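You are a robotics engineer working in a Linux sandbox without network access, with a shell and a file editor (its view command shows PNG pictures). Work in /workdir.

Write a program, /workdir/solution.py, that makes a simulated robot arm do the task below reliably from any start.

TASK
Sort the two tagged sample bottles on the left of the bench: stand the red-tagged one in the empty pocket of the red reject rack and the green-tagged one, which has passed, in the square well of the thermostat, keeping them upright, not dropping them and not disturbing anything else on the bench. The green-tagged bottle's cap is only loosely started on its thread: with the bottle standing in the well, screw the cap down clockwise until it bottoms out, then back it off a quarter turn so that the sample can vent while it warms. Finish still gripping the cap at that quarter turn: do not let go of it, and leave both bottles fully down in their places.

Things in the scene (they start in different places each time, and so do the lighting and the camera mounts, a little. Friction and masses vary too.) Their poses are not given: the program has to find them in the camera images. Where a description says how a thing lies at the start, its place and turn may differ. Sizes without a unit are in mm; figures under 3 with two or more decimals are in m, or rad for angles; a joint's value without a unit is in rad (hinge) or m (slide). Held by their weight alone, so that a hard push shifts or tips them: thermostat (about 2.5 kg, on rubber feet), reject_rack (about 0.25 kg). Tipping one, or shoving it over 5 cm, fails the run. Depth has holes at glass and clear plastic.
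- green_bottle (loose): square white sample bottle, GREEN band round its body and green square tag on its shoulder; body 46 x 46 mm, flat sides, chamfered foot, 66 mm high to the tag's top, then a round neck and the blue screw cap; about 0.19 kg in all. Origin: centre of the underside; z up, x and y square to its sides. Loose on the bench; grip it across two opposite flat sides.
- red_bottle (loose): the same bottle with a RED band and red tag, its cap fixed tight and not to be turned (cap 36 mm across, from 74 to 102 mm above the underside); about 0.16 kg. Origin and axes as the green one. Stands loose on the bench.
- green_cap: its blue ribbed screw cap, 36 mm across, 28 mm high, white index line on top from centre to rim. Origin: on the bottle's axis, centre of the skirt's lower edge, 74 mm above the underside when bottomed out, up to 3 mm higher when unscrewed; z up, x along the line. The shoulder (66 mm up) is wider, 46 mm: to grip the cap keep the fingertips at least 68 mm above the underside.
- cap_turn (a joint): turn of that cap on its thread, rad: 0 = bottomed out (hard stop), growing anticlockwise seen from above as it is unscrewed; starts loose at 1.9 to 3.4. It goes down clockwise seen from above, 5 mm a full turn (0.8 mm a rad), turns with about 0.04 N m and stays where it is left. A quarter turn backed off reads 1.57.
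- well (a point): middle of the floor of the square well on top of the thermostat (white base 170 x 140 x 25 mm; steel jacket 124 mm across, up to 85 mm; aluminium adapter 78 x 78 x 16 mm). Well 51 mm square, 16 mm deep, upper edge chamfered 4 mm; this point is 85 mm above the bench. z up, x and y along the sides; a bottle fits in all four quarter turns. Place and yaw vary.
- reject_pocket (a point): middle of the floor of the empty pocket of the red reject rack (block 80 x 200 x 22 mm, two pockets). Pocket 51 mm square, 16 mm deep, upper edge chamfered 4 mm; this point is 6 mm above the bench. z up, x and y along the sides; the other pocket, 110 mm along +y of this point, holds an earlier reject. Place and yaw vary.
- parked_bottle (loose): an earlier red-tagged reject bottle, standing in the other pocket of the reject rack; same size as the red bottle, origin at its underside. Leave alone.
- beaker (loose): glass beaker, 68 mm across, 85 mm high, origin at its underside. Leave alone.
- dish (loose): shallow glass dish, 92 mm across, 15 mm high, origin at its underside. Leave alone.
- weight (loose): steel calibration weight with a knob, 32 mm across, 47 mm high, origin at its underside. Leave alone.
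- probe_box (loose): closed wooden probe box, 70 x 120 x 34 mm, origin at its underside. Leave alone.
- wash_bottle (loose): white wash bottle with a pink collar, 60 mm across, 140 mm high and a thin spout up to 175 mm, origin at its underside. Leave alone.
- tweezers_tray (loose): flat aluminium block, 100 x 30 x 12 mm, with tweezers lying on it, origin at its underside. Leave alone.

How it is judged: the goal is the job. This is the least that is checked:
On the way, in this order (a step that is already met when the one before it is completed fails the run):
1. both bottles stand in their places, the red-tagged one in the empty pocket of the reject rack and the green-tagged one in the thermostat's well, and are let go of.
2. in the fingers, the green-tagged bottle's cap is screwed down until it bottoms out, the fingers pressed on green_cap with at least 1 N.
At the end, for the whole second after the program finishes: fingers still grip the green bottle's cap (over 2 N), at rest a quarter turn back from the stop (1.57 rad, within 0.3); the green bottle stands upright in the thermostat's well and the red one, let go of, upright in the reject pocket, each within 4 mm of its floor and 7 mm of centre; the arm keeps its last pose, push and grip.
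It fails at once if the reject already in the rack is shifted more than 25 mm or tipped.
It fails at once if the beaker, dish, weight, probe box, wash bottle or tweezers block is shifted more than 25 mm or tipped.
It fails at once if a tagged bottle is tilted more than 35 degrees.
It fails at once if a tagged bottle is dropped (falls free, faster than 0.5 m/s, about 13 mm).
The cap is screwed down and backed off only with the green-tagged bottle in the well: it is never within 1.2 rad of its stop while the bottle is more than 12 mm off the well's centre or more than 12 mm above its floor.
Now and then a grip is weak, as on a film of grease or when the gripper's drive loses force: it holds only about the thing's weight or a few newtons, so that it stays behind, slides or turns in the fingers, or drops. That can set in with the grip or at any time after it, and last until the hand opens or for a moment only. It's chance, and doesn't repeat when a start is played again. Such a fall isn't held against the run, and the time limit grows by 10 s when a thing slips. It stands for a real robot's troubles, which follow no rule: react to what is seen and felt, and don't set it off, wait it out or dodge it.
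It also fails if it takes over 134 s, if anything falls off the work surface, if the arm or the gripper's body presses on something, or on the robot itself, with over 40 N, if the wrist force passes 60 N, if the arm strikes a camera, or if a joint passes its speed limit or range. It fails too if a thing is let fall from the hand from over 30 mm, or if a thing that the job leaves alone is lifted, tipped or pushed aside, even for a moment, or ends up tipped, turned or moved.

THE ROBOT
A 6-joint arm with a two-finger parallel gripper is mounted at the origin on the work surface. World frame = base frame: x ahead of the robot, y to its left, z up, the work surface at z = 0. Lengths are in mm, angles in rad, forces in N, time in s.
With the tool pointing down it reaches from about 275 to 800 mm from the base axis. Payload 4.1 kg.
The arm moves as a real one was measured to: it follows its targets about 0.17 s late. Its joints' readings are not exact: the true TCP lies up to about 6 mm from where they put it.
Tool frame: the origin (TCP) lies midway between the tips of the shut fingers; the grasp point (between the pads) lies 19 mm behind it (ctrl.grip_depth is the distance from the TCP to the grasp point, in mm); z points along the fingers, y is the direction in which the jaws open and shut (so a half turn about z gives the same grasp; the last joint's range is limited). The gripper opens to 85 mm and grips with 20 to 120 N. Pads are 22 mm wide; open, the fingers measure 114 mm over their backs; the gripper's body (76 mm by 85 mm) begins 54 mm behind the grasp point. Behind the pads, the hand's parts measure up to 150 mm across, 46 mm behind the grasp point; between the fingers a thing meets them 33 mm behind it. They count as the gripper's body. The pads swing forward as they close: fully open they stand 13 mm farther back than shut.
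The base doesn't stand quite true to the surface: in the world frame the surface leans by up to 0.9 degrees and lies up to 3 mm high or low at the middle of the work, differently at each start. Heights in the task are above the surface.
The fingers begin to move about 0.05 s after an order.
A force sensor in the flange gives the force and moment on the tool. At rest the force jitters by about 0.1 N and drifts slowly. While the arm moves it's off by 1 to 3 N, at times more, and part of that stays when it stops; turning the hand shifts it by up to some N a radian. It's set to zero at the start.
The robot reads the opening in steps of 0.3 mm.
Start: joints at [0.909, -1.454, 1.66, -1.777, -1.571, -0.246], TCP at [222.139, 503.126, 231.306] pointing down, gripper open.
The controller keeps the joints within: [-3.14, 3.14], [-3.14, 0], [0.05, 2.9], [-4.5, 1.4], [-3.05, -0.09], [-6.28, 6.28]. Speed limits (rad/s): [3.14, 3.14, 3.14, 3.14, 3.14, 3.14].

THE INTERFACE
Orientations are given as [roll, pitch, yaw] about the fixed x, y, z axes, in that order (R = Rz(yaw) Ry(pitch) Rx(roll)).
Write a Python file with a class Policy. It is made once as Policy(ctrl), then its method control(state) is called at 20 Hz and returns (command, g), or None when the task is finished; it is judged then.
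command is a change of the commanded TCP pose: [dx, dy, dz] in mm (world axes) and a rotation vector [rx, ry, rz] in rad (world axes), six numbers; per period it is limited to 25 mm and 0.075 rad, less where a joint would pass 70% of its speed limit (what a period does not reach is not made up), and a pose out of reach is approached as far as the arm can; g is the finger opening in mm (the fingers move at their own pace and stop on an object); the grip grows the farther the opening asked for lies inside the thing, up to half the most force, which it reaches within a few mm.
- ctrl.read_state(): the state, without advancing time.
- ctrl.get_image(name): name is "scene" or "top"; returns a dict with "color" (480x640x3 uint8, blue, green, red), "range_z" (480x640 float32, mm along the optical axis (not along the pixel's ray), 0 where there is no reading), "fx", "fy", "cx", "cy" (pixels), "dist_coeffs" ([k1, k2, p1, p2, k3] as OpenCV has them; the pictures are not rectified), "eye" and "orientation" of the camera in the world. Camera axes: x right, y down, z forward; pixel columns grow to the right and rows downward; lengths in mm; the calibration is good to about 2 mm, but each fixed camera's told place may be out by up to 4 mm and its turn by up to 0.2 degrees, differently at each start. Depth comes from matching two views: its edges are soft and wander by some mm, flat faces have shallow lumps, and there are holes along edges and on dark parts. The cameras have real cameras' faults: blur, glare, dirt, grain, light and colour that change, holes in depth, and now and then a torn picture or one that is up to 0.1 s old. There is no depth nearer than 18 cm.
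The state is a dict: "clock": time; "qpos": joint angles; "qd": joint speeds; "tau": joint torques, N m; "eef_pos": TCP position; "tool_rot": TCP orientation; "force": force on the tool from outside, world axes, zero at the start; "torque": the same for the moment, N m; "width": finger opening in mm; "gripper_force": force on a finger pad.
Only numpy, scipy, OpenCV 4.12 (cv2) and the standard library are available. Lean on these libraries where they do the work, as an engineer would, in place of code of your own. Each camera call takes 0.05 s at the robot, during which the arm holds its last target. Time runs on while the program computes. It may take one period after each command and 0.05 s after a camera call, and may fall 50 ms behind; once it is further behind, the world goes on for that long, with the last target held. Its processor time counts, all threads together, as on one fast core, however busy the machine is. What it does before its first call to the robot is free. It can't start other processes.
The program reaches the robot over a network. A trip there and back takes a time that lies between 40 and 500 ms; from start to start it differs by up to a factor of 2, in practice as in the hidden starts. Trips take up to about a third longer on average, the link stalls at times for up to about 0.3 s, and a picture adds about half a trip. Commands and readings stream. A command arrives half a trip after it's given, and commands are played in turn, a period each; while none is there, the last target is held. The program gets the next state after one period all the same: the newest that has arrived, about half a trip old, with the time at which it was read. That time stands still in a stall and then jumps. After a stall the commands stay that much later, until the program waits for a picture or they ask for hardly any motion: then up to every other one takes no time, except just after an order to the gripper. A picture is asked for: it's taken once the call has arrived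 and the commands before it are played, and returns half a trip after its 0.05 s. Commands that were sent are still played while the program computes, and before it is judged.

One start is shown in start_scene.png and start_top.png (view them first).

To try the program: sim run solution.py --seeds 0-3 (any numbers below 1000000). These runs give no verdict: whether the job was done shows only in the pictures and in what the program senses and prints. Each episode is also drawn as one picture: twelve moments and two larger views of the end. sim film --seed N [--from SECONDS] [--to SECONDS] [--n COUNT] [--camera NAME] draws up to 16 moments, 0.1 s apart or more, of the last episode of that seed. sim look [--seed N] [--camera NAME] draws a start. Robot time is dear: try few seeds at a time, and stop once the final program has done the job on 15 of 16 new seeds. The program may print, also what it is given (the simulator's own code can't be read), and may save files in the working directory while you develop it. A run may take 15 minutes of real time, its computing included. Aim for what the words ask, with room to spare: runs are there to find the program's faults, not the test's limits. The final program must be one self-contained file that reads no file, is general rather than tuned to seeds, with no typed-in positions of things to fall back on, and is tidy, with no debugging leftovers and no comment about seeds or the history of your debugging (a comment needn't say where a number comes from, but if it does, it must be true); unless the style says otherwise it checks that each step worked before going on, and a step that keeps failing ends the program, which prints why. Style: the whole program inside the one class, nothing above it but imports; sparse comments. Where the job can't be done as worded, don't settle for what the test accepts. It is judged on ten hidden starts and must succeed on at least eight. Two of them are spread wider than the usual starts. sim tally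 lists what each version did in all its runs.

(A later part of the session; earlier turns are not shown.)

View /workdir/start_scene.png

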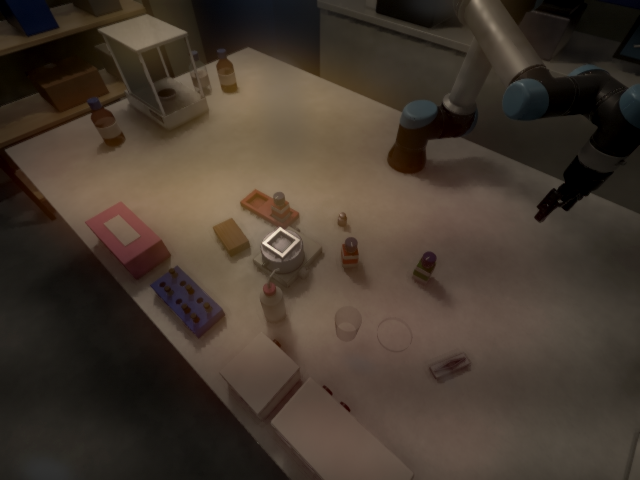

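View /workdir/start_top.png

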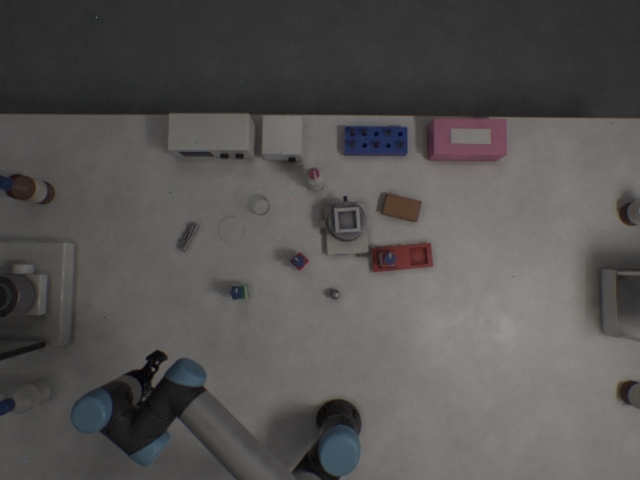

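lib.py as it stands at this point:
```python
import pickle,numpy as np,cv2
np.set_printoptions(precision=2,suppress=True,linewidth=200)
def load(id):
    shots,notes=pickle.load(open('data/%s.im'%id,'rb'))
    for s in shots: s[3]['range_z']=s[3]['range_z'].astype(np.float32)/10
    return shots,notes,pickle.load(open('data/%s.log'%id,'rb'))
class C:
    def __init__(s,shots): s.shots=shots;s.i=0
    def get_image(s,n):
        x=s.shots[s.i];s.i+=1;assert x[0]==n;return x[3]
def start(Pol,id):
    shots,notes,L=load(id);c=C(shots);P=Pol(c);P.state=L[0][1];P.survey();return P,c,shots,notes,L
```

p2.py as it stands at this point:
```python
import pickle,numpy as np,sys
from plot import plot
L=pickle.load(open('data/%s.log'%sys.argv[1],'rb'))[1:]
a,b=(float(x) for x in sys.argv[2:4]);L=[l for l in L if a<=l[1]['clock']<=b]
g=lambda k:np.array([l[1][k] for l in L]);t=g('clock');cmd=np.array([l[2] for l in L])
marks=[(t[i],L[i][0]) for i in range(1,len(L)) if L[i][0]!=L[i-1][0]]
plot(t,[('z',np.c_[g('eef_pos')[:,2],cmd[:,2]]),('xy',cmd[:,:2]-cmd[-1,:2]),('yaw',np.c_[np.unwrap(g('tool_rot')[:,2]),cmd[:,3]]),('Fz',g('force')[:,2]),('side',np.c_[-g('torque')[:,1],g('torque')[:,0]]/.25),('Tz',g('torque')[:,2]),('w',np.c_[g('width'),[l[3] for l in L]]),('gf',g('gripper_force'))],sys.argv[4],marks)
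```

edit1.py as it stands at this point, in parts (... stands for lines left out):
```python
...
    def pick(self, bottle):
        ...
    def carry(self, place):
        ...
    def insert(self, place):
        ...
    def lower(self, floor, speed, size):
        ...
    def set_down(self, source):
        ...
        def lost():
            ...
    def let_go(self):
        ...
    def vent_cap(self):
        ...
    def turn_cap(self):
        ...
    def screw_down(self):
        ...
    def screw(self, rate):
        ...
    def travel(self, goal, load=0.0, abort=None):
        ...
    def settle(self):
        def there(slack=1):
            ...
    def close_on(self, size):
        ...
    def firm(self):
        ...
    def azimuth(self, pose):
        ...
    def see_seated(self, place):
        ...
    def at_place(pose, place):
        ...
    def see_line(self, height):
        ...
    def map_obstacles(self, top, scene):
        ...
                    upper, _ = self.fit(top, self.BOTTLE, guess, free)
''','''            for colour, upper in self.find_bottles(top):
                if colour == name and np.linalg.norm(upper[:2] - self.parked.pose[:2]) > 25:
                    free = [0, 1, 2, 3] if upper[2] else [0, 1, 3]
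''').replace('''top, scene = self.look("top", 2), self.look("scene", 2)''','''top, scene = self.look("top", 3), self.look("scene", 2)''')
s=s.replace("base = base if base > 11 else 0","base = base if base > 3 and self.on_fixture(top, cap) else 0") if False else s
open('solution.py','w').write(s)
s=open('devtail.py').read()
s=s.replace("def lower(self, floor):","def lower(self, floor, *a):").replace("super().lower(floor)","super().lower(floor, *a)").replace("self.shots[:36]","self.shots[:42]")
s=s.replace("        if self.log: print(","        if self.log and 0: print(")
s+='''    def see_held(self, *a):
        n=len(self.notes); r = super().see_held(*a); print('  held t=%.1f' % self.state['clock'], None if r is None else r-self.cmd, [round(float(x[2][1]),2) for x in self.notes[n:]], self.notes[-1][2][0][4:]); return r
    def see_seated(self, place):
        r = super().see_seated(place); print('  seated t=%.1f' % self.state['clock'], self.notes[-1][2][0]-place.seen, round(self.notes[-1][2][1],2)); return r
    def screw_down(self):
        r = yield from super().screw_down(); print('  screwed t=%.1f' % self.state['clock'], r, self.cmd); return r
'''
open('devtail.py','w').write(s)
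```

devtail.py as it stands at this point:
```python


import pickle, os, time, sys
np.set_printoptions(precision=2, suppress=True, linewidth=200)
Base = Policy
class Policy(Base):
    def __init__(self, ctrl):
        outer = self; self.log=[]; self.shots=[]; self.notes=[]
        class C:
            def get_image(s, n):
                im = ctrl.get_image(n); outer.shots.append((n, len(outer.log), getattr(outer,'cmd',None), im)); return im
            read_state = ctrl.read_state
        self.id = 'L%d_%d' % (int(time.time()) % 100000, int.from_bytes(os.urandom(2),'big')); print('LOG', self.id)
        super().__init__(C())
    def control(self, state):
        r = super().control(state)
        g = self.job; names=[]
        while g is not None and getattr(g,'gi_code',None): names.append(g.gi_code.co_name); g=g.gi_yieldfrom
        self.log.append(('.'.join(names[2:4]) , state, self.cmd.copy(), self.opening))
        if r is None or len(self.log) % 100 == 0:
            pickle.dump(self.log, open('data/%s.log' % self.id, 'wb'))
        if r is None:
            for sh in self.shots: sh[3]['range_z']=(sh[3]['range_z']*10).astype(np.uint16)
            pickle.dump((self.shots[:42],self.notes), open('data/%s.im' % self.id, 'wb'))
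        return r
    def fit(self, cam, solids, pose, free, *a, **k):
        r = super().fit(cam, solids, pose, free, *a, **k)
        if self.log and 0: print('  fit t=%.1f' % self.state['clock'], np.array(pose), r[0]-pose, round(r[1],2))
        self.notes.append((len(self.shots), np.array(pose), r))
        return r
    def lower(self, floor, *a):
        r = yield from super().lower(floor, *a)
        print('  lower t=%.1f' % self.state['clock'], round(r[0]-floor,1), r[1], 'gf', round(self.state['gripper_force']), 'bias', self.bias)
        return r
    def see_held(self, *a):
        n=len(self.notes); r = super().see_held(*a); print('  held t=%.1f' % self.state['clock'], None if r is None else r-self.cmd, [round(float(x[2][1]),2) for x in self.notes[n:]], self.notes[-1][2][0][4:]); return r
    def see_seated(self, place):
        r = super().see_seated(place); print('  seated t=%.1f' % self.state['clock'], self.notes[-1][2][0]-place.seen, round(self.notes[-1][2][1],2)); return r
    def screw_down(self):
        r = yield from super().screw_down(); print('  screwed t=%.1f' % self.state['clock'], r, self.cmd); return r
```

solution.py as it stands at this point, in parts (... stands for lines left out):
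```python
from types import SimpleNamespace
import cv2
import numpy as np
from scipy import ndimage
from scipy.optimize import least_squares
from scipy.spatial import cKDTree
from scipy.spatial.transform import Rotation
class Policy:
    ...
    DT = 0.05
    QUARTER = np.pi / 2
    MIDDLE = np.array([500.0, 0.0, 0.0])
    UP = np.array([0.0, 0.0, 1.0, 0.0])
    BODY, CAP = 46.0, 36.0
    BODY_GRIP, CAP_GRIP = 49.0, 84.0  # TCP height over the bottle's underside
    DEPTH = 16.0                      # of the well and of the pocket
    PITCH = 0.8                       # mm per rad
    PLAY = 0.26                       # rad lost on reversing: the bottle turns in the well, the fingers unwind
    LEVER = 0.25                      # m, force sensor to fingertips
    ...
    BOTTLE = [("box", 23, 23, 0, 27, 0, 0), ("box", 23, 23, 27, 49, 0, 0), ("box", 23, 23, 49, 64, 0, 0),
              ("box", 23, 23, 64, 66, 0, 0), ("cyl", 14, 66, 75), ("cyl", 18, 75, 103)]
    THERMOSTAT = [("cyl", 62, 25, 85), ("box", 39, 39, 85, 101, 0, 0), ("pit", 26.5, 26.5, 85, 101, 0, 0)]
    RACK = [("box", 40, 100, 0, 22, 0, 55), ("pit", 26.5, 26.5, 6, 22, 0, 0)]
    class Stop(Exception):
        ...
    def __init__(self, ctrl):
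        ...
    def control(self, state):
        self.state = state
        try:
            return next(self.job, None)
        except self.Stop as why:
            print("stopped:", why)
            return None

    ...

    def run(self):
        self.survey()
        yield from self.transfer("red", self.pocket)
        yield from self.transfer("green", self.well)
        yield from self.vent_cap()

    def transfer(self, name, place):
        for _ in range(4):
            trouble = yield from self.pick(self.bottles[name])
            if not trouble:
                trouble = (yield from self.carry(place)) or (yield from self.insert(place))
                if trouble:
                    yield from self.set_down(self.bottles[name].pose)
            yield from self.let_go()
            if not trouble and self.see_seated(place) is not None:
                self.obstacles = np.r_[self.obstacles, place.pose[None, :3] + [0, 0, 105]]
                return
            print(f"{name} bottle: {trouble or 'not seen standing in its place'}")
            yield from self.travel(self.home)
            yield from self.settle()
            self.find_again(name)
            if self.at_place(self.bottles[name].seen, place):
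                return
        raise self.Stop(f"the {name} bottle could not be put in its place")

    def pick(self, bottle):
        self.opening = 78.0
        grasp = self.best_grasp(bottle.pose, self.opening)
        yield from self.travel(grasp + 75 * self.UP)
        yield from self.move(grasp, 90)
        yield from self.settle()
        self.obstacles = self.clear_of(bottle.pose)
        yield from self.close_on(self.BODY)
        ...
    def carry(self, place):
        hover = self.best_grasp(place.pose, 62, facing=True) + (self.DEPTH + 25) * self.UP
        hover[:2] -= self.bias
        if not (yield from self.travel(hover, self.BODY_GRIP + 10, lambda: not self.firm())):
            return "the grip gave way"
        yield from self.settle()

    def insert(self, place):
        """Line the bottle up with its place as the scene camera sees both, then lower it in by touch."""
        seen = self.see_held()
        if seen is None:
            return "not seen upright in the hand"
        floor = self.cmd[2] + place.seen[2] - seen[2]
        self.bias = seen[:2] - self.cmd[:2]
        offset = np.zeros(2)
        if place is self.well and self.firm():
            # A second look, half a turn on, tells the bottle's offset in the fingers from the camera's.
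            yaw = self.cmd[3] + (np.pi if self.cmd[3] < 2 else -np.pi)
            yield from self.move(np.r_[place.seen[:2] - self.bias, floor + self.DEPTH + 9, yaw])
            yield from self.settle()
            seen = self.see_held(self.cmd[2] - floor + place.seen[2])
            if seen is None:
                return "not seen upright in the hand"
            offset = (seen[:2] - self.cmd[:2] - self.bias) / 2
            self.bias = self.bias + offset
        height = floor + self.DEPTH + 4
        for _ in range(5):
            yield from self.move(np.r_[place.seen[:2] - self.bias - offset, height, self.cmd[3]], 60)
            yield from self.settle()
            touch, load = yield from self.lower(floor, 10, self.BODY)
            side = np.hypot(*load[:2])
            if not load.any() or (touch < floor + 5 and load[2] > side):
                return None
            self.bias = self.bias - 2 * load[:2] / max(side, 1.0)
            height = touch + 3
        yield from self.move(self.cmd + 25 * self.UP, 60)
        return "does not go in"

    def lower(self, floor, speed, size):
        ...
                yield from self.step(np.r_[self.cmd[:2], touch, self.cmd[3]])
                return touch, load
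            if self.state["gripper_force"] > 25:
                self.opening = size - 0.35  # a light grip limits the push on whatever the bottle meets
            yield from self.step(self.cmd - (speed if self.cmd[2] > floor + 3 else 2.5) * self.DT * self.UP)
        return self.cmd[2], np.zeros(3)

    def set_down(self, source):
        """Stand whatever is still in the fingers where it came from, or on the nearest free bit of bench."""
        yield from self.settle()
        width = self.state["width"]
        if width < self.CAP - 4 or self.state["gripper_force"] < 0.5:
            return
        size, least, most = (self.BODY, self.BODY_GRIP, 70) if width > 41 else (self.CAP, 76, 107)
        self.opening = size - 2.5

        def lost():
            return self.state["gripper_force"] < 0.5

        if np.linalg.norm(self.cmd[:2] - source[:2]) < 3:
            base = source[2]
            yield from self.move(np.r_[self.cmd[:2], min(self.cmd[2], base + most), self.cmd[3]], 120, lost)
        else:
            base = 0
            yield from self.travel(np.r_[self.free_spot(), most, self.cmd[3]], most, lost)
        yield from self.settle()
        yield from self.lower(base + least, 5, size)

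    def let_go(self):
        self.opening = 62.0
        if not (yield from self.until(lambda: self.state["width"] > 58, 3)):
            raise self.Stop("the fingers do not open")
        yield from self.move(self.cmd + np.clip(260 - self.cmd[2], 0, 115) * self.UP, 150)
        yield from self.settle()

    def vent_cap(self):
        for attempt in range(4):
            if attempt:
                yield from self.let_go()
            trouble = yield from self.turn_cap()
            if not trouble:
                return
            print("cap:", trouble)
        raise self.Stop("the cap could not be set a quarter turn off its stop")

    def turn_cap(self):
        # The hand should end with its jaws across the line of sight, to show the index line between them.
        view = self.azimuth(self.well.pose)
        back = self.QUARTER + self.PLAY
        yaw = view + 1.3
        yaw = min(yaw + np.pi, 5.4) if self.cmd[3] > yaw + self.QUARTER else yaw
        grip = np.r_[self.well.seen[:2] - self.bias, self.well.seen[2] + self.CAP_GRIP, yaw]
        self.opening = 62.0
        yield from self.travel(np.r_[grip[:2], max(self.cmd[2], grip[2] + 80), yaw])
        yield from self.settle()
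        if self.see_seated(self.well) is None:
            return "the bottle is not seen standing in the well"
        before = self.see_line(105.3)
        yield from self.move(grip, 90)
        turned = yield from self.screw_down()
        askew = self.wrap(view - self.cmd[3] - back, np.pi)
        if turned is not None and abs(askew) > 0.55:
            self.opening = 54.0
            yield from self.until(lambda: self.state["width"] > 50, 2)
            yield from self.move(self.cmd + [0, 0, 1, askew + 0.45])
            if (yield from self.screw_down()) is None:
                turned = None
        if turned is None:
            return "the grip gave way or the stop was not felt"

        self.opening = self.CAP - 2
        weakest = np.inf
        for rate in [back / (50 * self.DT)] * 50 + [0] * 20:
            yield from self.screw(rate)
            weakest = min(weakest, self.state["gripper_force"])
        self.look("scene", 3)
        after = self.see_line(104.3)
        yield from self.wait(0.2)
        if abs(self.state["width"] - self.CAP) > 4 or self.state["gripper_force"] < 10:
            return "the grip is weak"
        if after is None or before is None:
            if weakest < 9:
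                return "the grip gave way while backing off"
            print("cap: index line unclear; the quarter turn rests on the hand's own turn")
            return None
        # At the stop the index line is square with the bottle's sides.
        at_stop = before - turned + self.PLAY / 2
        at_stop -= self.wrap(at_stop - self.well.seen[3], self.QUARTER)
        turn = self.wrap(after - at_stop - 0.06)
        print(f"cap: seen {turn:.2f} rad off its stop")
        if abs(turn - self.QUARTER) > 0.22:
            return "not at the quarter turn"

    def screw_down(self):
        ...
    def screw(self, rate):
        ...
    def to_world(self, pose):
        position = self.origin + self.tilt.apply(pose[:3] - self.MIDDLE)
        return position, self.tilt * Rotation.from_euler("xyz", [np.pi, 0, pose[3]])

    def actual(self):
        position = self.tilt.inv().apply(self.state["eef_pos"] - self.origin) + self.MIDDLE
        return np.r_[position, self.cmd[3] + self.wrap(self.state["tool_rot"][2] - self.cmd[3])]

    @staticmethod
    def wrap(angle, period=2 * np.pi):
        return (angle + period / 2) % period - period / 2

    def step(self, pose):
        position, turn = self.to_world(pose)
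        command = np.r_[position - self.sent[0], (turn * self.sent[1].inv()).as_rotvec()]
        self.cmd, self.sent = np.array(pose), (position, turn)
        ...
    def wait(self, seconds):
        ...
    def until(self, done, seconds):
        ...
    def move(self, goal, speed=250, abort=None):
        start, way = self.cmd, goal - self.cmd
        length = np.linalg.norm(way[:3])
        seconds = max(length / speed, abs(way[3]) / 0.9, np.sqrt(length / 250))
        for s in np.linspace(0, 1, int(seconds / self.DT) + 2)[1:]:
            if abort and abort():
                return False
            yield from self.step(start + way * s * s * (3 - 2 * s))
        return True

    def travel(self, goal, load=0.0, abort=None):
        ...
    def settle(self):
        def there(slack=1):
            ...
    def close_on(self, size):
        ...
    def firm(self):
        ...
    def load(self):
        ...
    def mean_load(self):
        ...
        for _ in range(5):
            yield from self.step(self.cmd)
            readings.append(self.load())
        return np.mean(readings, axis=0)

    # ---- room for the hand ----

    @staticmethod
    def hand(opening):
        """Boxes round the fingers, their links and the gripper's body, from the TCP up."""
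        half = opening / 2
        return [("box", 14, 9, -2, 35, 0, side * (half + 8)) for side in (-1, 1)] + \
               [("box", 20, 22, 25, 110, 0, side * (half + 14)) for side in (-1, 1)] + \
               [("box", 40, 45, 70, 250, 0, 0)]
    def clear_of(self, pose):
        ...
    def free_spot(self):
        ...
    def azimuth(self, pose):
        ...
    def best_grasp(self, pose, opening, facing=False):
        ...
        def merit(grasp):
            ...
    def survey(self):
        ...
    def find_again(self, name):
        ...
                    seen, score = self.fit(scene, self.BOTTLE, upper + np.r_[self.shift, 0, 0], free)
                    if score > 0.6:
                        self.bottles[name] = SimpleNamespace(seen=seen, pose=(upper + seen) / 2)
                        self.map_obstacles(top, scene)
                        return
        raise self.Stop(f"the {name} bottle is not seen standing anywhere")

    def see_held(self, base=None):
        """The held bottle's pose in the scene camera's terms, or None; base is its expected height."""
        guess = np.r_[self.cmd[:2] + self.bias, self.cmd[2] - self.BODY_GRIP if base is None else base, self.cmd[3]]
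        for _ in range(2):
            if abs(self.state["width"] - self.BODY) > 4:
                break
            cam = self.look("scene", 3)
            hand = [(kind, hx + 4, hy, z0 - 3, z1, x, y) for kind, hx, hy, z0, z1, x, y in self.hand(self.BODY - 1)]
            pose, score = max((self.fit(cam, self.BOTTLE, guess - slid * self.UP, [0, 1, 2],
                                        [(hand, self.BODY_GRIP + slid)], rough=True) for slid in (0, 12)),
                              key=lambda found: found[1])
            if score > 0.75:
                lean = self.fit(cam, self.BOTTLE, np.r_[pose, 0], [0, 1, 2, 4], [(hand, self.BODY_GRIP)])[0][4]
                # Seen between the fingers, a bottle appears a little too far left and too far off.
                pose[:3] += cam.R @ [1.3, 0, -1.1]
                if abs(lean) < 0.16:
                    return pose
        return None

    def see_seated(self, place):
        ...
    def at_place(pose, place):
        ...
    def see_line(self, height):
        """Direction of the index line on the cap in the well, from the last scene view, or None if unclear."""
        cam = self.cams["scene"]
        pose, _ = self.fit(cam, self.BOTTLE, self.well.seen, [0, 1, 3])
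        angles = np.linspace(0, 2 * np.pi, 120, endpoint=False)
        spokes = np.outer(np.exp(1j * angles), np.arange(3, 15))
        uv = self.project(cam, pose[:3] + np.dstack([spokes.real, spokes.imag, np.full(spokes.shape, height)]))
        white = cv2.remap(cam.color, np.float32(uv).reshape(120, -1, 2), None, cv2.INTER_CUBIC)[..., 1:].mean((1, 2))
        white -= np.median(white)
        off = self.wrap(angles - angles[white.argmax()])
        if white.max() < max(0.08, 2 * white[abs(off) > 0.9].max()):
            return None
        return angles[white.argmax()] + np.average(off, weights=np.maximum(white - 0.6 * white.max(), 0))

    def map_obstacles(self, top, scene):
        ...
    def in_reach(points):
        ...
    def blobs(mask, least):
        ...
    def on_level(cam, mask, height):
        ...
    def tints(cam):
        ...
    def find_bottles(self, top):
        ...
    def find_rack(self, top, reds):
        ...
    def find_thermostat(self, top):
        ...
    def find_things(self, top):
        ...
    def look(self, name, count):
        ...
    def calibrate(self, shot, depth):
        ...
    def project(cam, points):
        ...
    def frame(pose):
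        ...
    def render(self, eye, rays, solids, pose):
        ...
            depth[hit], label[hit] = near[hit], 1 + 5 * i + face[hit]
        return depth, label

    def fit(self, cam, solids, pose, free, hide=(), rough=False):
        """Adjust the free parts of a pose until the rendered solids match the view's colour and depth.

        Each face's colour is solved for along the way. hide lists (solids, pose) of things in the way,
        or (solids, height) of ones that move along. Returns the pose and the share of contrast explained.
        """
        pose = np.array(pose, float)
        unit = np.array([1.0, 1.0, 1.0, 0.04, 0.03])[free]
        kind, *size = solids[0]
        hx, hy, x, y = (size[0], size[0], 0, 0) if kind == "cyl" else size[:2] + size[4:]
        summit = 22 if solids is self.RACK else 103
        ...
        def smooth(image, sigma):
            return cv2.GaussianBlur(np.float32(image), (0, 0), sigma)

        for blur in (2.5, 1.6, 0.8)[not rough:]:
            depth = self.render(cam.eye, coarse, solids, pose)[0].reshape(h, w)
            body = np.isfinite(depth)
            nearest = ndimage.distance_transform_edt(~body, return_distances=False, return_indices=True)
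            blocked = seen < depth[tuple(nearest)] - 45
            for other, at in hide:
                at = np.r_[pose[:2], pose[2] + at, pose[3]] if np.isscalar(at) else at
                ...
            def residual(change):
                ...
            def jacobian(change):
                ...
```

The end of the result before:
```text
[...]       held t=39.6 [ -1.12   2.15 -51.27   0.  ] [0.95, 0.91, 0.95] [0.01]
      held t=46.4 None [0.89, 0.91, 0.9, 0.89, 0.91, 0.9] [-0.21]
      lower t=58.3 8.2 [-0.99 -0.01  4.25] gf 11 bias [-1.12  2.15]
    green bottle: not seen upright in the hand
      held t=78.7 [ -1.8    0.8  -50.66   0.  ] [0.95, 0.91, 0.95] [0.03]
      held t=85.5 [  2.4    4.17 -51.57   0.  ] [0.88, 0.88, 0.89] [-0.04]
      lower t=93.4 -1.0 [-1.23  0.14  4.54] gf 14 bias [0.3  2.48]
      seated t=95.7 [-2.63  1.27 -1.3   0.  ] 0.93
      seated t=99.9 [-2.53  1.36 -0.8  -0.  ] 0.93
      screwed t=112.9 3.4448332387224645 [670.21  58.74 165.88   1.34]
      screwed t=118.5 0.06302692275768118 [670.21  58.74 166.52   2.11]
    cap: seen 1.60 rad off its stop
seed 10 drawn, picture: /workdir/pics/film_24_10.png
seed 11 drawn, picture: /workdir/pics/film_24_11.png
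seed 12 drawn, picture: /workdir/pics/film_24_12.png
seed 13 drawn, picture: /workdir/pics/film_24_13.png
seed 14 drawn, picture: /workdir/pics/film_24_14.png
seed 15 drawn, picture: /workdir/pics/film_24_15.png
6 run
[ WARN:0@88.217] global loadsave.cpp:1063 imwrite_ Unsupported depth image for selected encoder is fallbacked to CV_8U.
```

```bash
cd /workdir; export OMP_NUM_THREADS=1 OPENBLAS_NUM_THREADS=1; ls data/L18*; sim film --seed 12 --from 30 --to 46 --n 4; cat > t11.py <<'E'
from lib import *
from solution import Policy
import glob
rows=[]
for f in sorted(glob.glob('data/L18*.im')):
    P,c,shots,notes,L=start(Policy,f[5:-3]);row=[]
    done=set()
    for n,g,(p,s) in notes:
        if len(g)==5 and n<=len(shots):
            c.i=n-3;cam=P.look('scene',3);u,v=P.project(cam,g[:3]+[0,0,50])[0].astype(int);u-=22;v-=30
            im=cv2.resize((np.clip(cam.color[v:v+60,u:u+44]*.9,0,1)**.7*255).astype(np.uint8),None,fx=6,fy=6,interpolation=cv2.INTER_CUBIC)
            for q,col in((g,(0,255,255)),(p,(255,0,255))):
                for z in(0,66):
                    pts=np.array([[-23,-23,z],[23,-23,z],[23,23,z],[-23,23,z]])@P.frame(q).T+q[:3]
                    cv2.polylines(im,[np.int32((P.project(cam,pts)-[u,v]+.5)*6)],True,col,1)
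            cv2.putText(im,'%.2f y%.2f'%(p[4],p[3]),(5,15),0,.5,(0,0,255));row.append(im)
    rows.append(np.hstack((row+[row[0]*0]*6)[:6]))
cv2.imwrite('a.png',np.vstack(rows))
E
python3 t11.py; python3 p2.py L18148_16323 30 62 b.png
```

View /workdir/a.png

View /workdir/b.png

View /workdir/pics/film_24_15.png

```text
data/L18054_10045.im
data/L18054_10045.log
data/L18054_19966.im
data/L18054_19966.log
data/L18054_62844.log
data/L18055_28488.im
data/L18055_28488.log
data/L18138_46729.im
data/L18138_46729.log
data/L18148_16323.im
data/L18148_16323.log
picture: /workdir/pics/part_1_12.png
```

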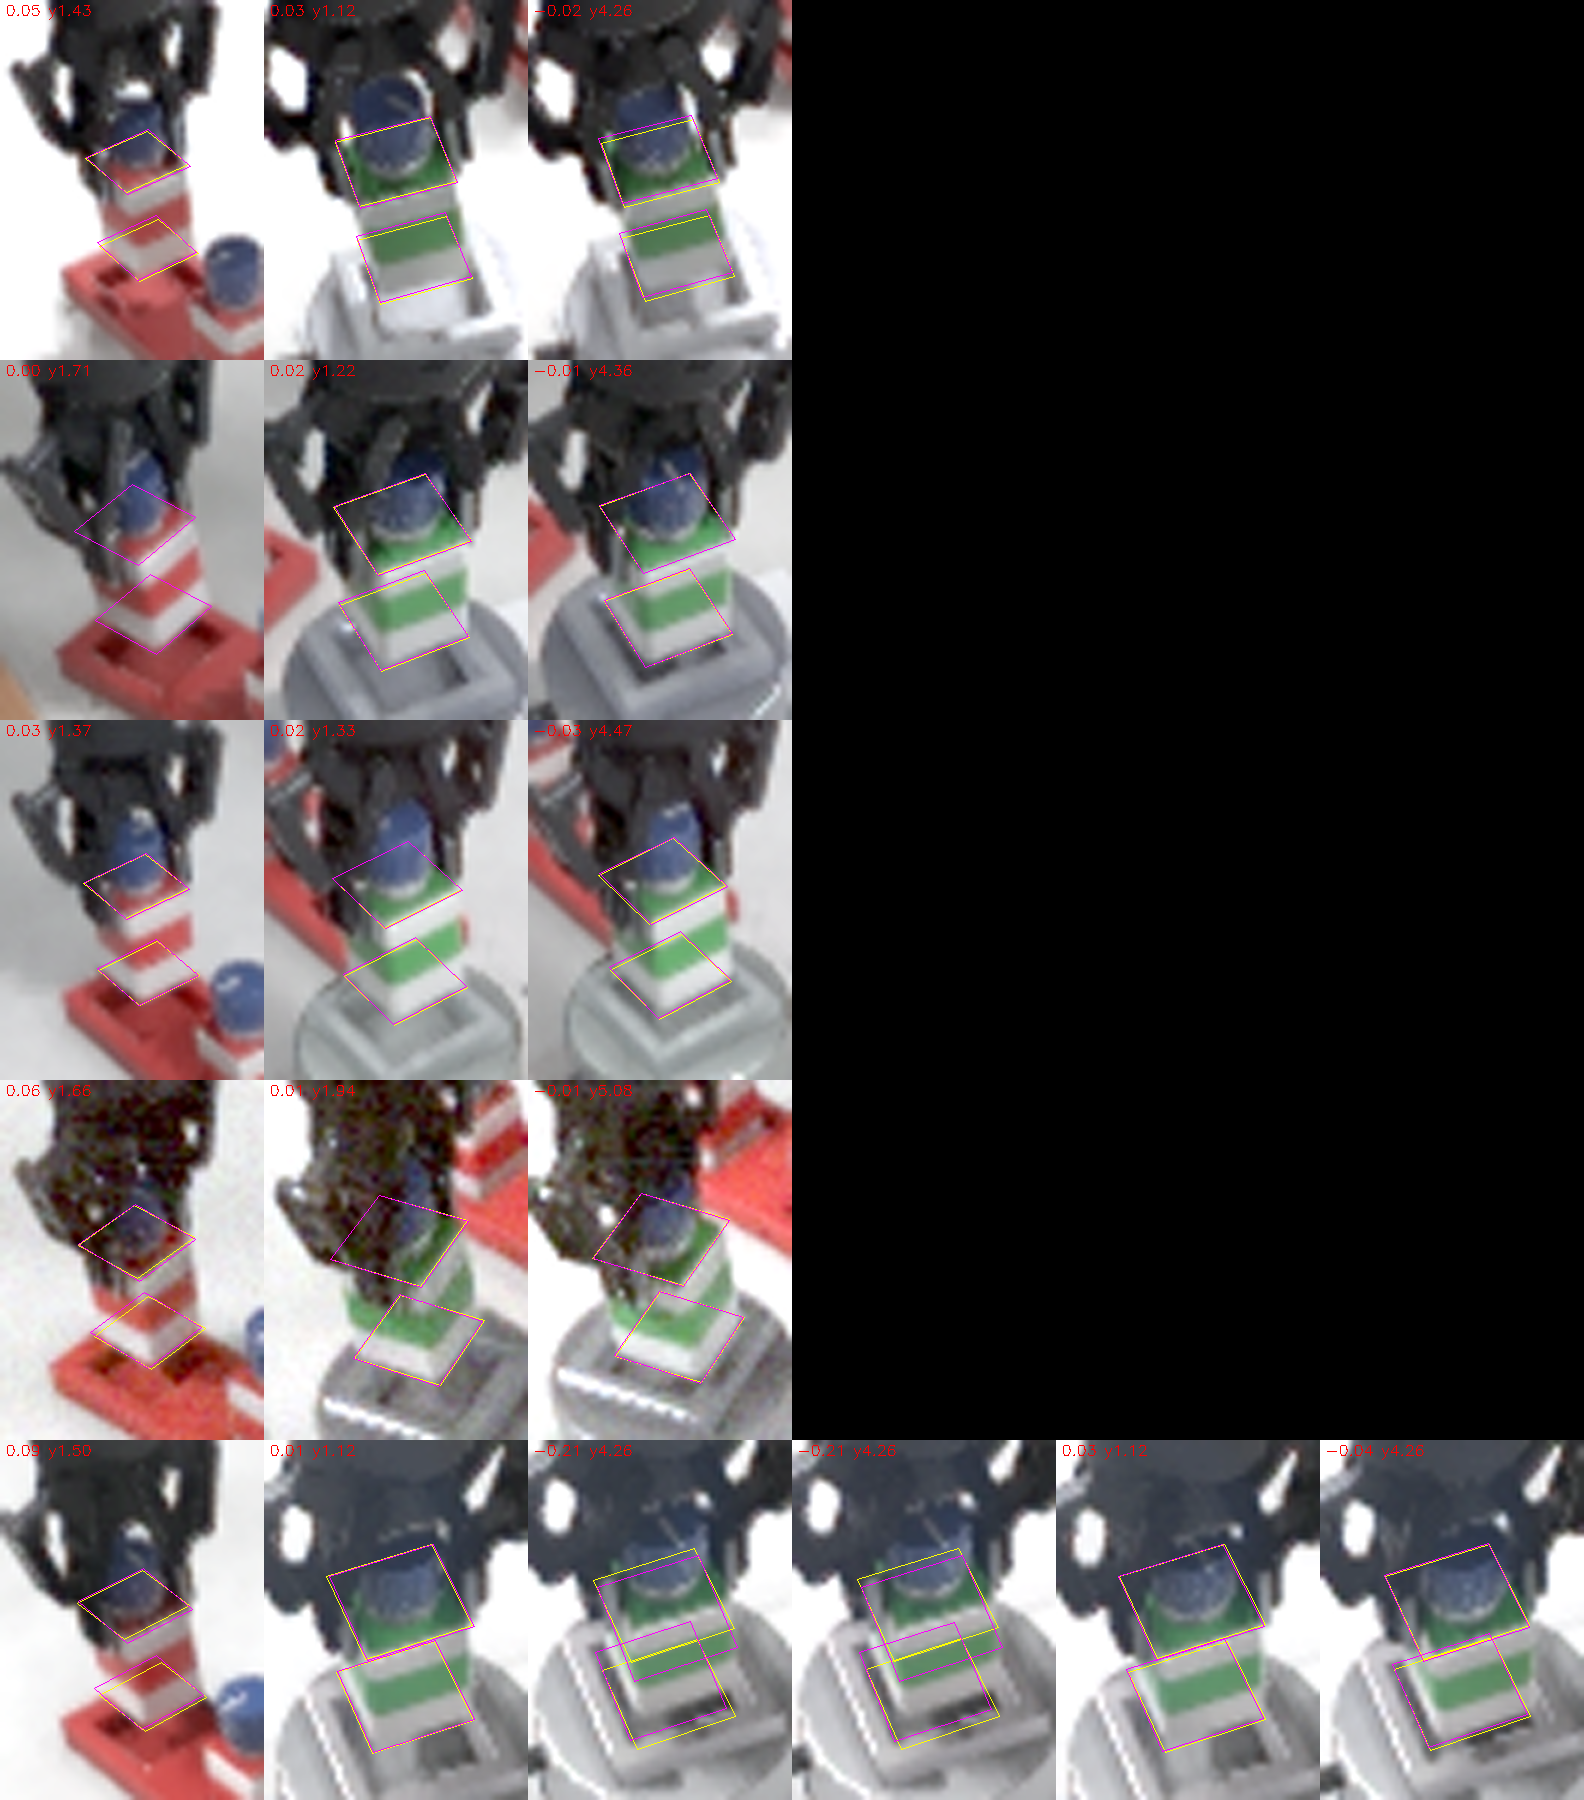

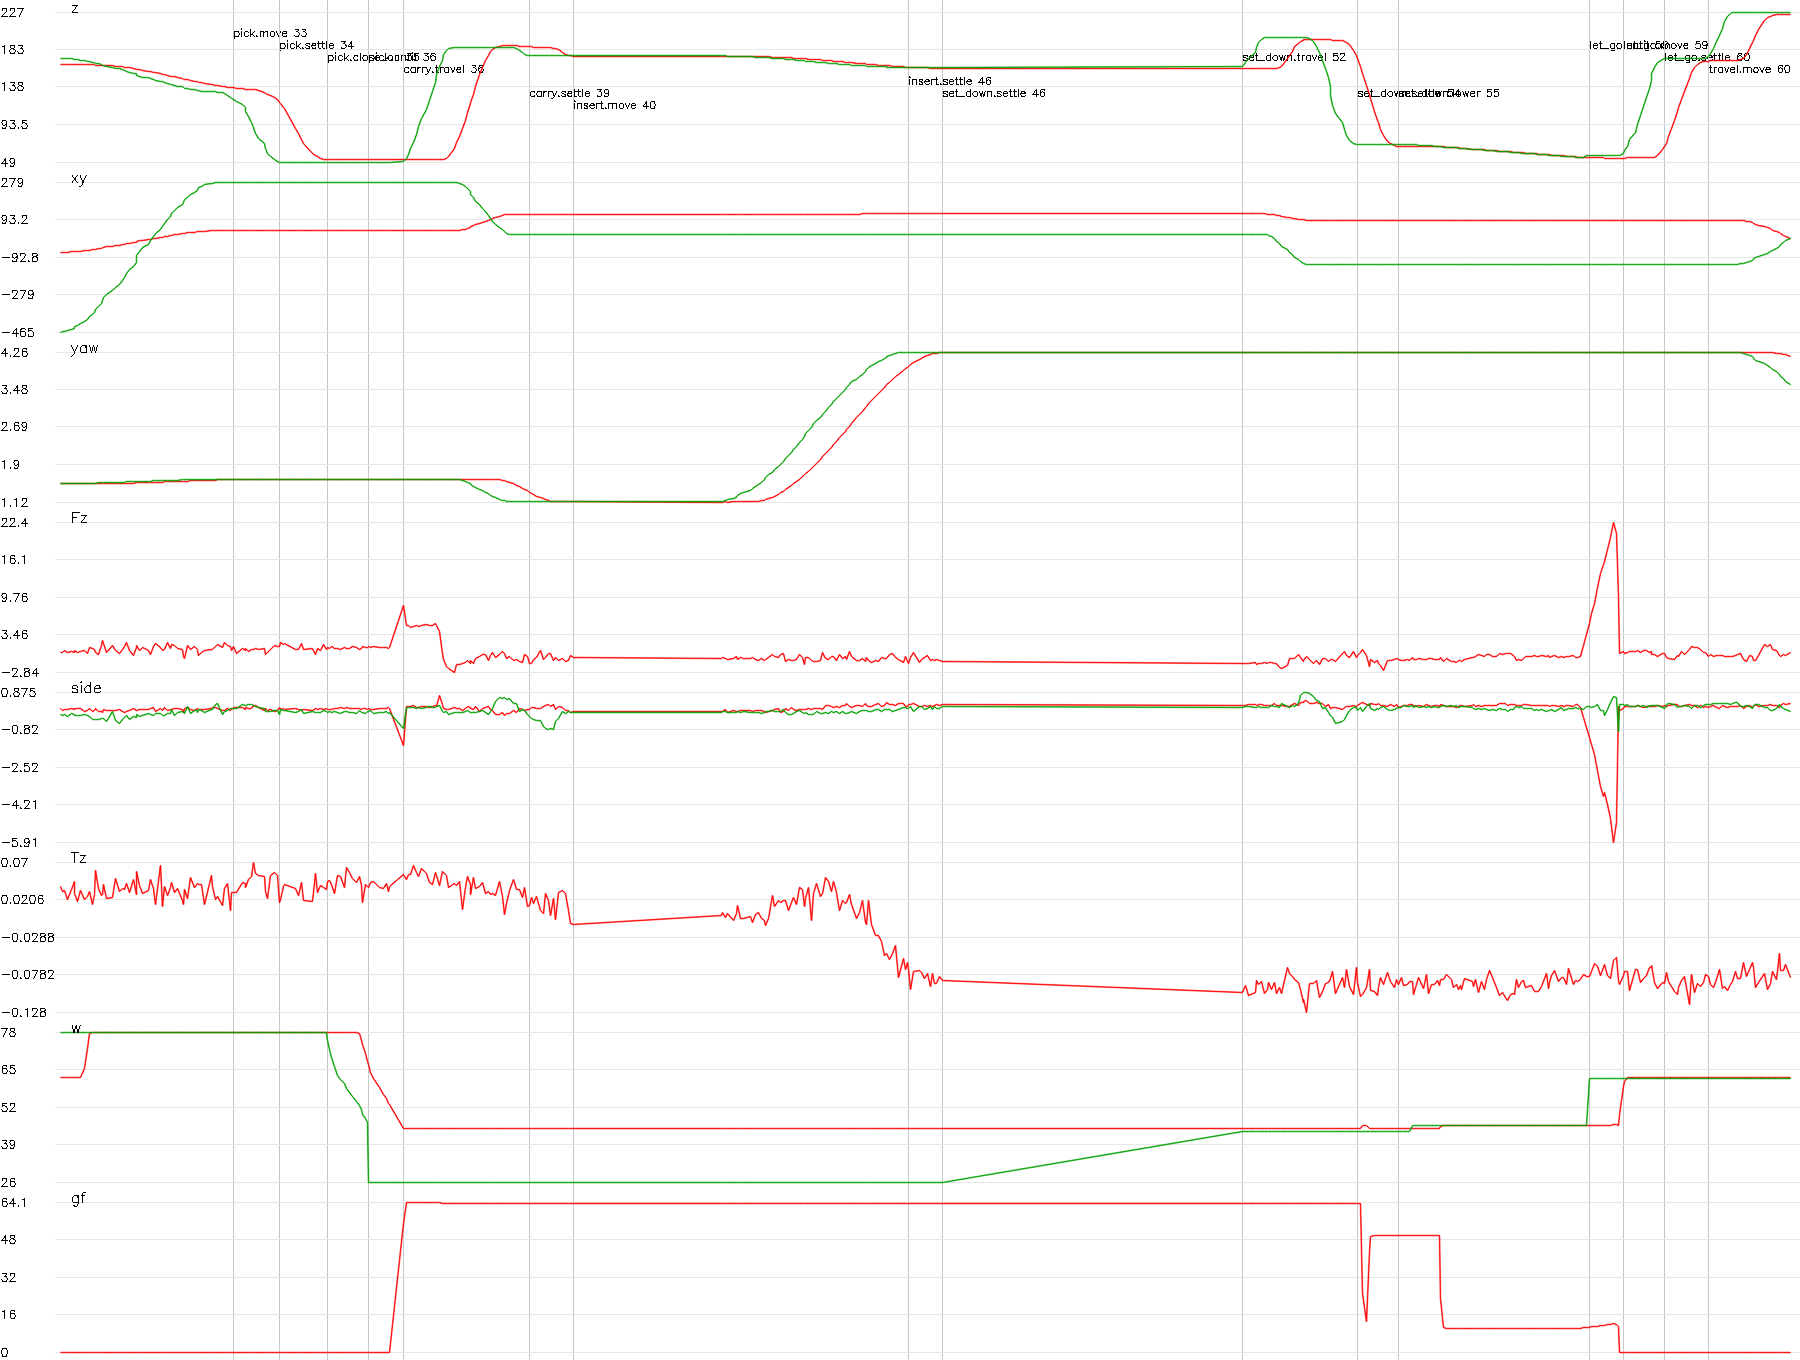

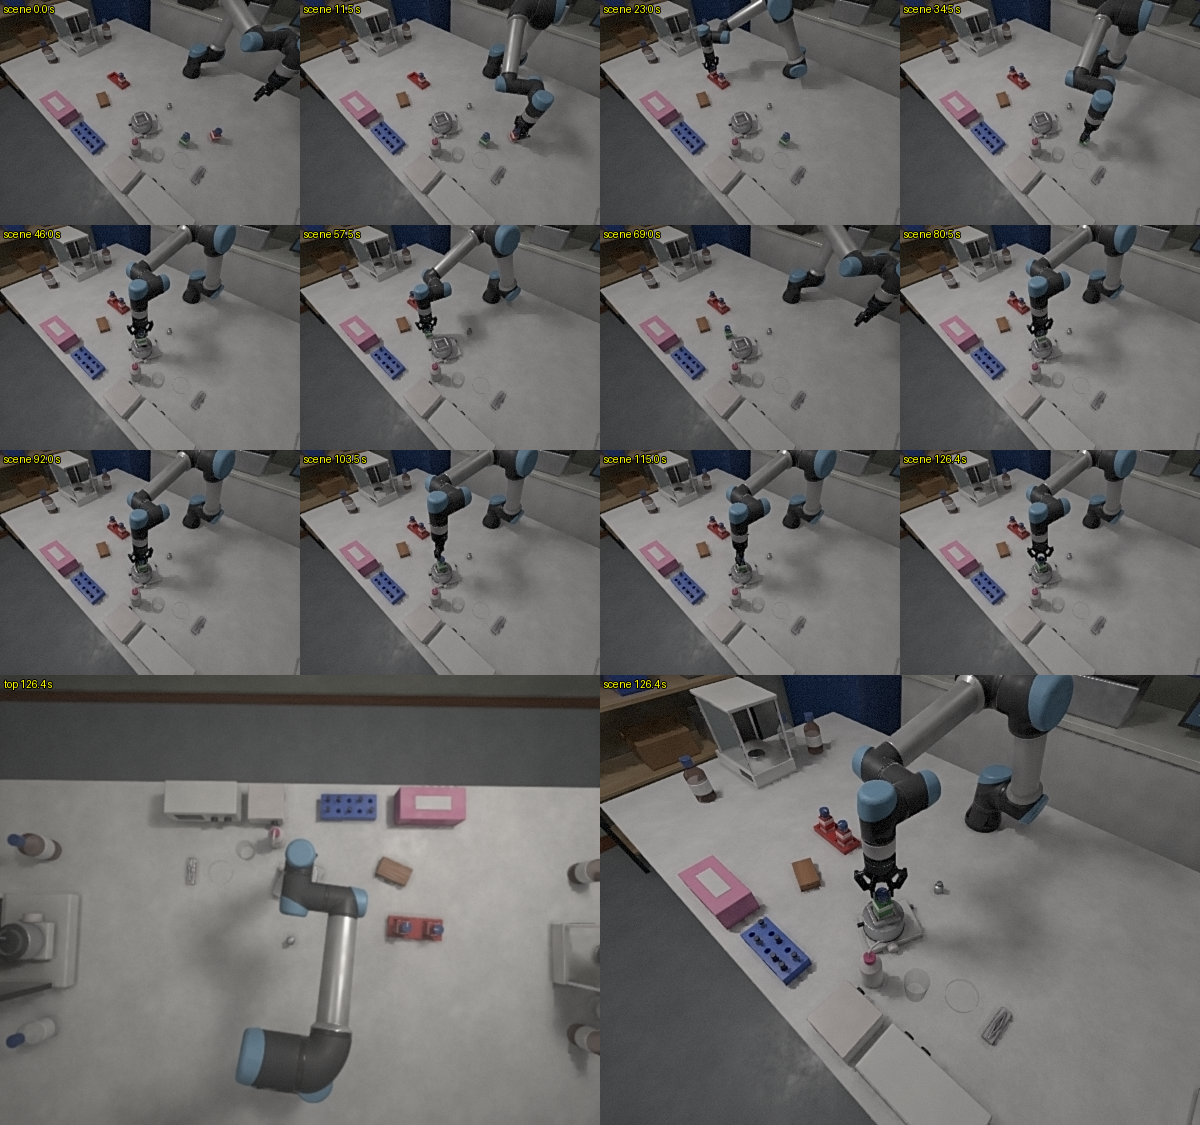

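```bash
cd /workdir; cat > edit4.py <<'E'
s=open('solution.py').read()
def rep(a,b):
    global s
    assert a in s,a
    s=s.replace(a,b)
a=s.index("    def transfer(");b=s.index("    def pick(")
s=s[:a]+'''    def transfer(self, name, place):
        for _ in range(4):
            last = self.bottles[name].pose
            trouble = yield from self.pick(self.bottles[name])
            if not trouble:
                trouble = (yield from self.carry(place)) or (yield from self.insert(place, name))
                if trouble:
                    last = yield from self.set_down(last)
            yield from self.let_go()
            if not trouble and self.see_seated(place):
                self.obstacles = np.r_[self.obstacles, place.pose[None, :3] + [0, 0, 105]]
                return
            print(f"{name} bottle: {trouble or 'not seen standing in its place'}")
            if not (trouble and self.find_near(name, last)):
                yield from self.travel(self.home)
                yield from self.settle()
                self.find_again(name)
            if self.at_place(self.bottles[name].seen, place):
                return
        raise self.Stop(f"the {name} bottle could not be put in its place")

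'''+s[b:]
rep('''        if not (yield from self.travel(hover, self.BODY_GRIP + 10, lambda: not self.firm())):
            return "the grip gave way"
''','''        while not (yield from self.travel(hover, self.BODY_GRIP + 10, lambda: not self.firm())):
            yield from self.settle()
            yield from self.wait(0.1)
            if not self.firm():
                return "the grip gave way"
''')
rep("def insert(self, place):","def insert(self, place, name):")
rep("seen = self.see_held()","seen = self.see_held(name, self.cmd[2] - self.BODY_GRIP)")
rep("self.see_held(self.cmd[2] - floor + place.seen[2])\n            if seen is None:\n                return \"not seen upright in the hand\"\n","self.see_held(name, self.cmd[2] - floor + place.seen[2])\n            if seen is None:\n                return \"not seen upright in the hand\"\n            floor = (floor + self.cmd[2] + place.seen[2] - seen[2]) / 2\n" )
rep("            floor = (floor + self.cmd[2] + place.seen[2] - seen[2]) / 2\n","            floor = self.cmd[2] + place.seen[2] - seen[2]\n")
a=s.index("    def set_down(");b=s.index("    def let_go(")
s=s[:a]+'''    def set_down(self, source):
        """Stand whatever is still in the fingers where it came from, or on the nearest free bit of bench.

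        Returns where the bottle is likely to be.
        """
        def lost():
            return self.state["gripper_force"] < 0.5

        yield from self.settle()
        width = self.state["width"]
        if width < self.CAP - 4 or lost():
            return source
        size, least, most = (self.BODY, self.BODY_GRIP, 70) if width > 41 else (self.CAP, 76, 107)
        self.opening = size - 2.5
        if np.linalg.norm(self.cmd[:2] - source[:2]) < 3:
            spot = source
            yield from self.move(np.r_[spot[:2], min(self.cmd[2], spot[2] + most), self.cmd[3]], 120, lost)
        else:
            spot = np.r_[self.free_spot(), 0, self.cmd[3]]
            yield from self.travel(spot + most * self.UP, most, lost)
        yield from self.settle()
        yield from self.lower(spot[2] + least, 5, size)
        return spot

'''+s[b:]
rep('''                yield from self.let_go()
            trouble = yield from self.turn_cap()''','''                yield from self.let_go()
                if not self.see_seated(self.well):
                    raise self.Stop("the green bottle is no longer seen standing in the well")
            trouble = yield from self.turn_cap()''')
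a=s.index("        # The hand should end with");b=s.index("        yield from self.move(grip, 90)")
s=s[:a]+'''        # At the stop the index line is square with the bottle's sides, so it hints at how loose the cap is.
        before, bottle_yaw = self.see_line(105.3)
        loose = 2.65 if before is None else 2.65 + self.wrap(before - bottle_yaw - 2.65, self.QUARTER)
        # The hand should end with its jaws across the line of sight, to show the line between them.
        view, back = self.azimuth(self.well.pose), self.QUARTER + self.PLAY
        yaw = view - back + loose + 0.5
        yaw += np.pi * (self.cmd[3] > yaw + self.QUARTER and yaw < 2.3)
        grip = np.r_[self.well.seen[:2] - self.bias, self.well.seen[2] + self.CAP_GRIP, yaw]
        self.opening = 62.0
        yield from self.travel(grip + 45 * self.UP)
'''+s[b:]
rep("after = self.see_line(104.3)","after, _ = self.see_line(104.3)")
rep("        # At the stop the index line is square with the bottle's sides.\n        at_stop","        at_stop")
rep('''"""Direction of the index line on the cap in the well, from the last scene view, or None if unclear."""''','''"""From the last scene view of the well: the index line's direction (None if unclear) and the bottle's yaw."""''')
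rep('''            return None
        return angles[white.argmax()] + np.average(off, weights=np.maximum(white - 0.6 * white.max(), 0))''','''            return None, pose[3]
        return angles[white.argmax()] + np.average(off, weights=np.maximum(white - 0.6 * white.max(), 0)), pose[3]''')
rep('''        seconds = max(length / speed, abs(way[3]) / 0.9, np.sqrt(length / 250))''','''        swing = abs(way[3]) + np.linalg.norm(way[:2]) / 450  # bounds the last joint's turn
        seconds = max(length / speed, abs(way[3]) / 0.9, swing / 1.15, np.sqrt(length / 250))''')
a=s.index("    def see_held(");b=s.index("    @staticmethod\n    def at_place")
s=s[:a]+'''    def find_near(self, name, pose):
        """Look for a bottle where it was left, without moving the arm out of the top camera's way."""
        cam = self.look("scene", 2)
        seen, score = self.fit(cam, self.BOTTLE, pose + np.r_[self.bias, 0, 0], [0, 1, 3], rough=True)
        if score < 0.85 or self.stripes(cam, seen, name) < 0.06 or np.linalg.norm(seen[:2] - pose[:2]) > 20:
            return False
        self.bottles[name] = SimpleNamespace(seen=seen, pose=seen - np.r_[self.bias, 0, 0])
        return True

    def stripes(self, cam, pose, name):
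        """How much more of the tag's colour there is where the band should be than above and below it."""
        R = self.frame(pose)
        toward = (cam.eye - pose[:3]) @ R
        across, heights = np.meshgrid(np.linspace(-14, 14, 5), [33, 38, 43, 12, 20, 56])
        total = 0.0
        for axis in (0, 1):
            face = np.dstack([np.full(across.shape, 23 * np.sign(toward[axis])), across][::1 - 2 * axis] + [heights])
            uv = np.float32(self.project(cam, pose[:3] + face @ R.T)).reshape(6, 5, 2)
            b, g, r = cv2.split(cv2.remap(cam.color, uv, None, cv2.INTER_LINEAR))
            tint = (r - g if name == "red" else g - r) / (b + g + r + 0.15)
            total += abs(toward[axis]) * (tint[:3].mean() - tint[3:].mean())
        return total / abs(toward[:2]).sum()

    def see_held(self, name, base):
        """The held bottle's pose as the scene camera has it, or None; base is its expected height."""
        hand = [(kind, hx + 4, hy, z0 - 3, z1, x, y) for kind, hx, hy, z0, z1, x, y in self.hand(self.BODY - 1)]
        hide = [(hand, self.cmd[2])]
        for _ in range(2):
            if abs(self.state["width"] - self.BODY) > 4:
                break
            cam = self.look("scene", 3)
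            guess = max((np.r_[self.cmd[:2] + self.bias, base + slid, self.cmd[3]] for slid in range(-24, 12, 2)),
                        key=lambda pose: self.stripes(cam, pose, name))
            pose, score = self.fit(cam, self.BOTTLE, guess, [0, 1, 2], hide, rough=True)
            if score > 0.75 and self.stripes(cam, pose, name) > 0.03:
                lean = self.fit(cam, self.BOTTLE, np.r_[pose, 0], [0, 1, 2, 4], hide)[0][4]
                # Seen between the fingers, a bottle appears a little too far left and too far off.
                pose[:3] += cam.R @ [1.3, 0, -1.1]
                if abs(lean) < 0.18:
                    return pose
        return None

    def see_seated(self, place):
        for count in (2, 3):
            pose, score = self.fit(self.look("scene", count), self.BOTTLE, place.seen, [0, 1, 2, 3])
            if score > 0.7 and self.at_place(pose, place):
                return True
        return False

'''+s[b:]
rep("at = np.r_[pose[:2], pose[2] + at, pose[3]] if","at = np.r_[pose[:2], at, pose[3]] if")
rep("or (solids, height) of ones that move along.","or (solids, z) of ones right above it.")
open('solution.py','w').write(s)
s=open('devtail.py').read()
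s=s.replace("        if r is None:\n","        if r is None or (state['clock']>130 and not hasattr(self,'dumped')):\n            self.dumped=1\n")
s=s.replace("for sh in self.shots: sh[3]['range_z']=(sh[3]['range_z']*10).astype(np.uint16)","for sh in self.shots:\n                if sh[3]['range_z'].dtype!=np.uint16: sh[3]['range_z']=(sh[3]['range_z']*10).astype(np.uint16)")
open('devtail.py','w').write(s)
E
python3 edit4.py; export OMP_NUM_THREADS=1 OPENBLAS_NUM_THREADS=1; cat > t12.py <<'E'
from lib import *
from solution import Policy
import glob,time
class Q(Policy):
    def fit(s,cam,solids,pose,*a,**k):
        r=super().fit(cam,solids,pose,*a,**k);s.o.append((np.array(pose),r));return r
for f in sorted(glob.glob('data/L18*.im')):
    Q.o=[];P,c,shots,notes,L=start(Q,f[5:-3]);print(f, 'stand stripes',[round(P.stripes(P.cams['scene'],b.seen,n),2) for n,b in P.bottles.items()]);first=True
    for n,g,(p,s) in notes:
        if len(g)==5 and n<=len(shots):
            P.cmd=shots[n-1][2];P.state={'width':45};name='red' if first else 'green';first=False;out=[]
            for db,dz in(((0,0),0),((7,7),0),((-7,-7),0),((7,-7),0),((-7,7),15)):
                P.bias=P.shift/2+db;c.i=n-3;Q.o.clear();t=time.time()
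                try: r=P.see_held(name,P.cmd[2]-49+dz)
                except Exception as e: r=None
                out.append(np.zeros(3)*np.nan if r is None else (r-P.cmd)[:3])
                if not any(db): info=(round(Q.o[0][1][1],2),round(P.stripes(P.cams['scene'],Q.o[0][1][0],name),2),Q.o[-1][1][0][4].round(2),round(time.time()-t,2))
            print('  ',name,out[0],*info,np.linalg.norm(np.array(out[1:])-out[0],axis=1))
E
python3 t12.py; python3 - <<'E'
import pickle,numpy as np
L=pickle.load(open('/workdir/data/L18148_16323.log','rb'));q=np.array([l[1]['qd'] for l in L]);i=abs(q).max(1).argmax();print(L[i][0],q[i],L[i][1]['clock'],L[i][2])
E
```

```text
data/L18054_10045.im stand stripes [np.float64(0.21), np.float64(0.11)]
   red [ -1.27   4.03 -49.58] 0.94 0.22 0.06 1.04 [0.19 0.14 0.58 0.08]
   green [  1.09   5.39 -49.22] 0.96 0.14 0.03 0.52 [0.43 0.28 0.46 0.25]
   green [ -3.21  -1.52 -49.87] 0.96 0.13 -0.01 0.47 [0.54 0.4  0.47 0.57]
data/L18054_19966.im stand stripes [np.float64(0.14), np.float64(0.1)]
   red [  0.11   3.82 -49.42] 0.95 0.23 0.0 0.79 [0.4  0.34 0.41 0.17]
   green [ -0.91   2.38 -49.53] 0.96 0.12 0.01 0.48 [0.45 0.27 0.1  0.1 ]
   green [ -0.85   5.43 -48.75] 0.94 0.11 -0.01 0.45 [0.22 0.13 0.18 0.15]
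data/L18055_28488.im stand stripes [np.float64(0.23), np.float64(0.1)]
   red [ -3.96   2.1  -50.26] 0.96 0.25 0.03 0.4 [0.77 1.01 0.75 0.49]
   green [ -3.62   2.96 -49.68] 0.93 0.14 0.02 0.37 [0.22 0.21 0.07 0.21]
   green [ -3.33  -0.07 -49.63] 0.94 0.14 -0.03 0.35 [0.47 0.33 0.03 0.49]
data/L18138_46729.im stand stripes [np.float64(0.22), np.float64(0.13)]
   red [  1.03   5.89 -50.08] 0.93 0.24 0.06 0.62 [0.5  0.38 0.09 0.83]
   green [  0.68   1.61 -53.29] 0.92 0.12 0.02 0.43 [0.98 0.21 1.18 0.32]
   green [ -1.79  11.88 -49.59] 0.89 0.1 -0.03 0.42 [0.44  nan 0.14  nan]
data/L18148_16323.im stand stripes [np.float64(0.24), np.float64(0.16)]
   red [ -0.38   4.1  -51.39] 0.93 0.25 0.09 0.33 [0.62 0.51 0.18 0.6 ]
   green [ -1.61   2.65 -51.2 ] 0.95 0.13 0.02 0.36 [1.98 0.82 0.15 0.19]
   green [  2.19   3.05 -51.92] 0.88 0.12 -0.03 0.37 [0.34 0.9  0.15 4.39]
   green [  2.25   3.05 -51.95] 0.88 0.12 -0.04 0.4 [0.67 0.9  0.7  4.44]
   green [ -1.1    0.18 -51.25] 0.95 0.13 0.02 0.38 [0.86 0.69 0.49 1.64]
   green [  2.77   3.91 -51.68] 0.88 0.12 -0.05 0.41 [1.07 0.5  0.03 4.47]
travel.move [ 0.63818539 -0.0655586   0.05588964  0.00245199 -0.00455124  1.94237399] 63.5417 [291.61214749 408.15883927 227.04216101   1.66545182]
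```

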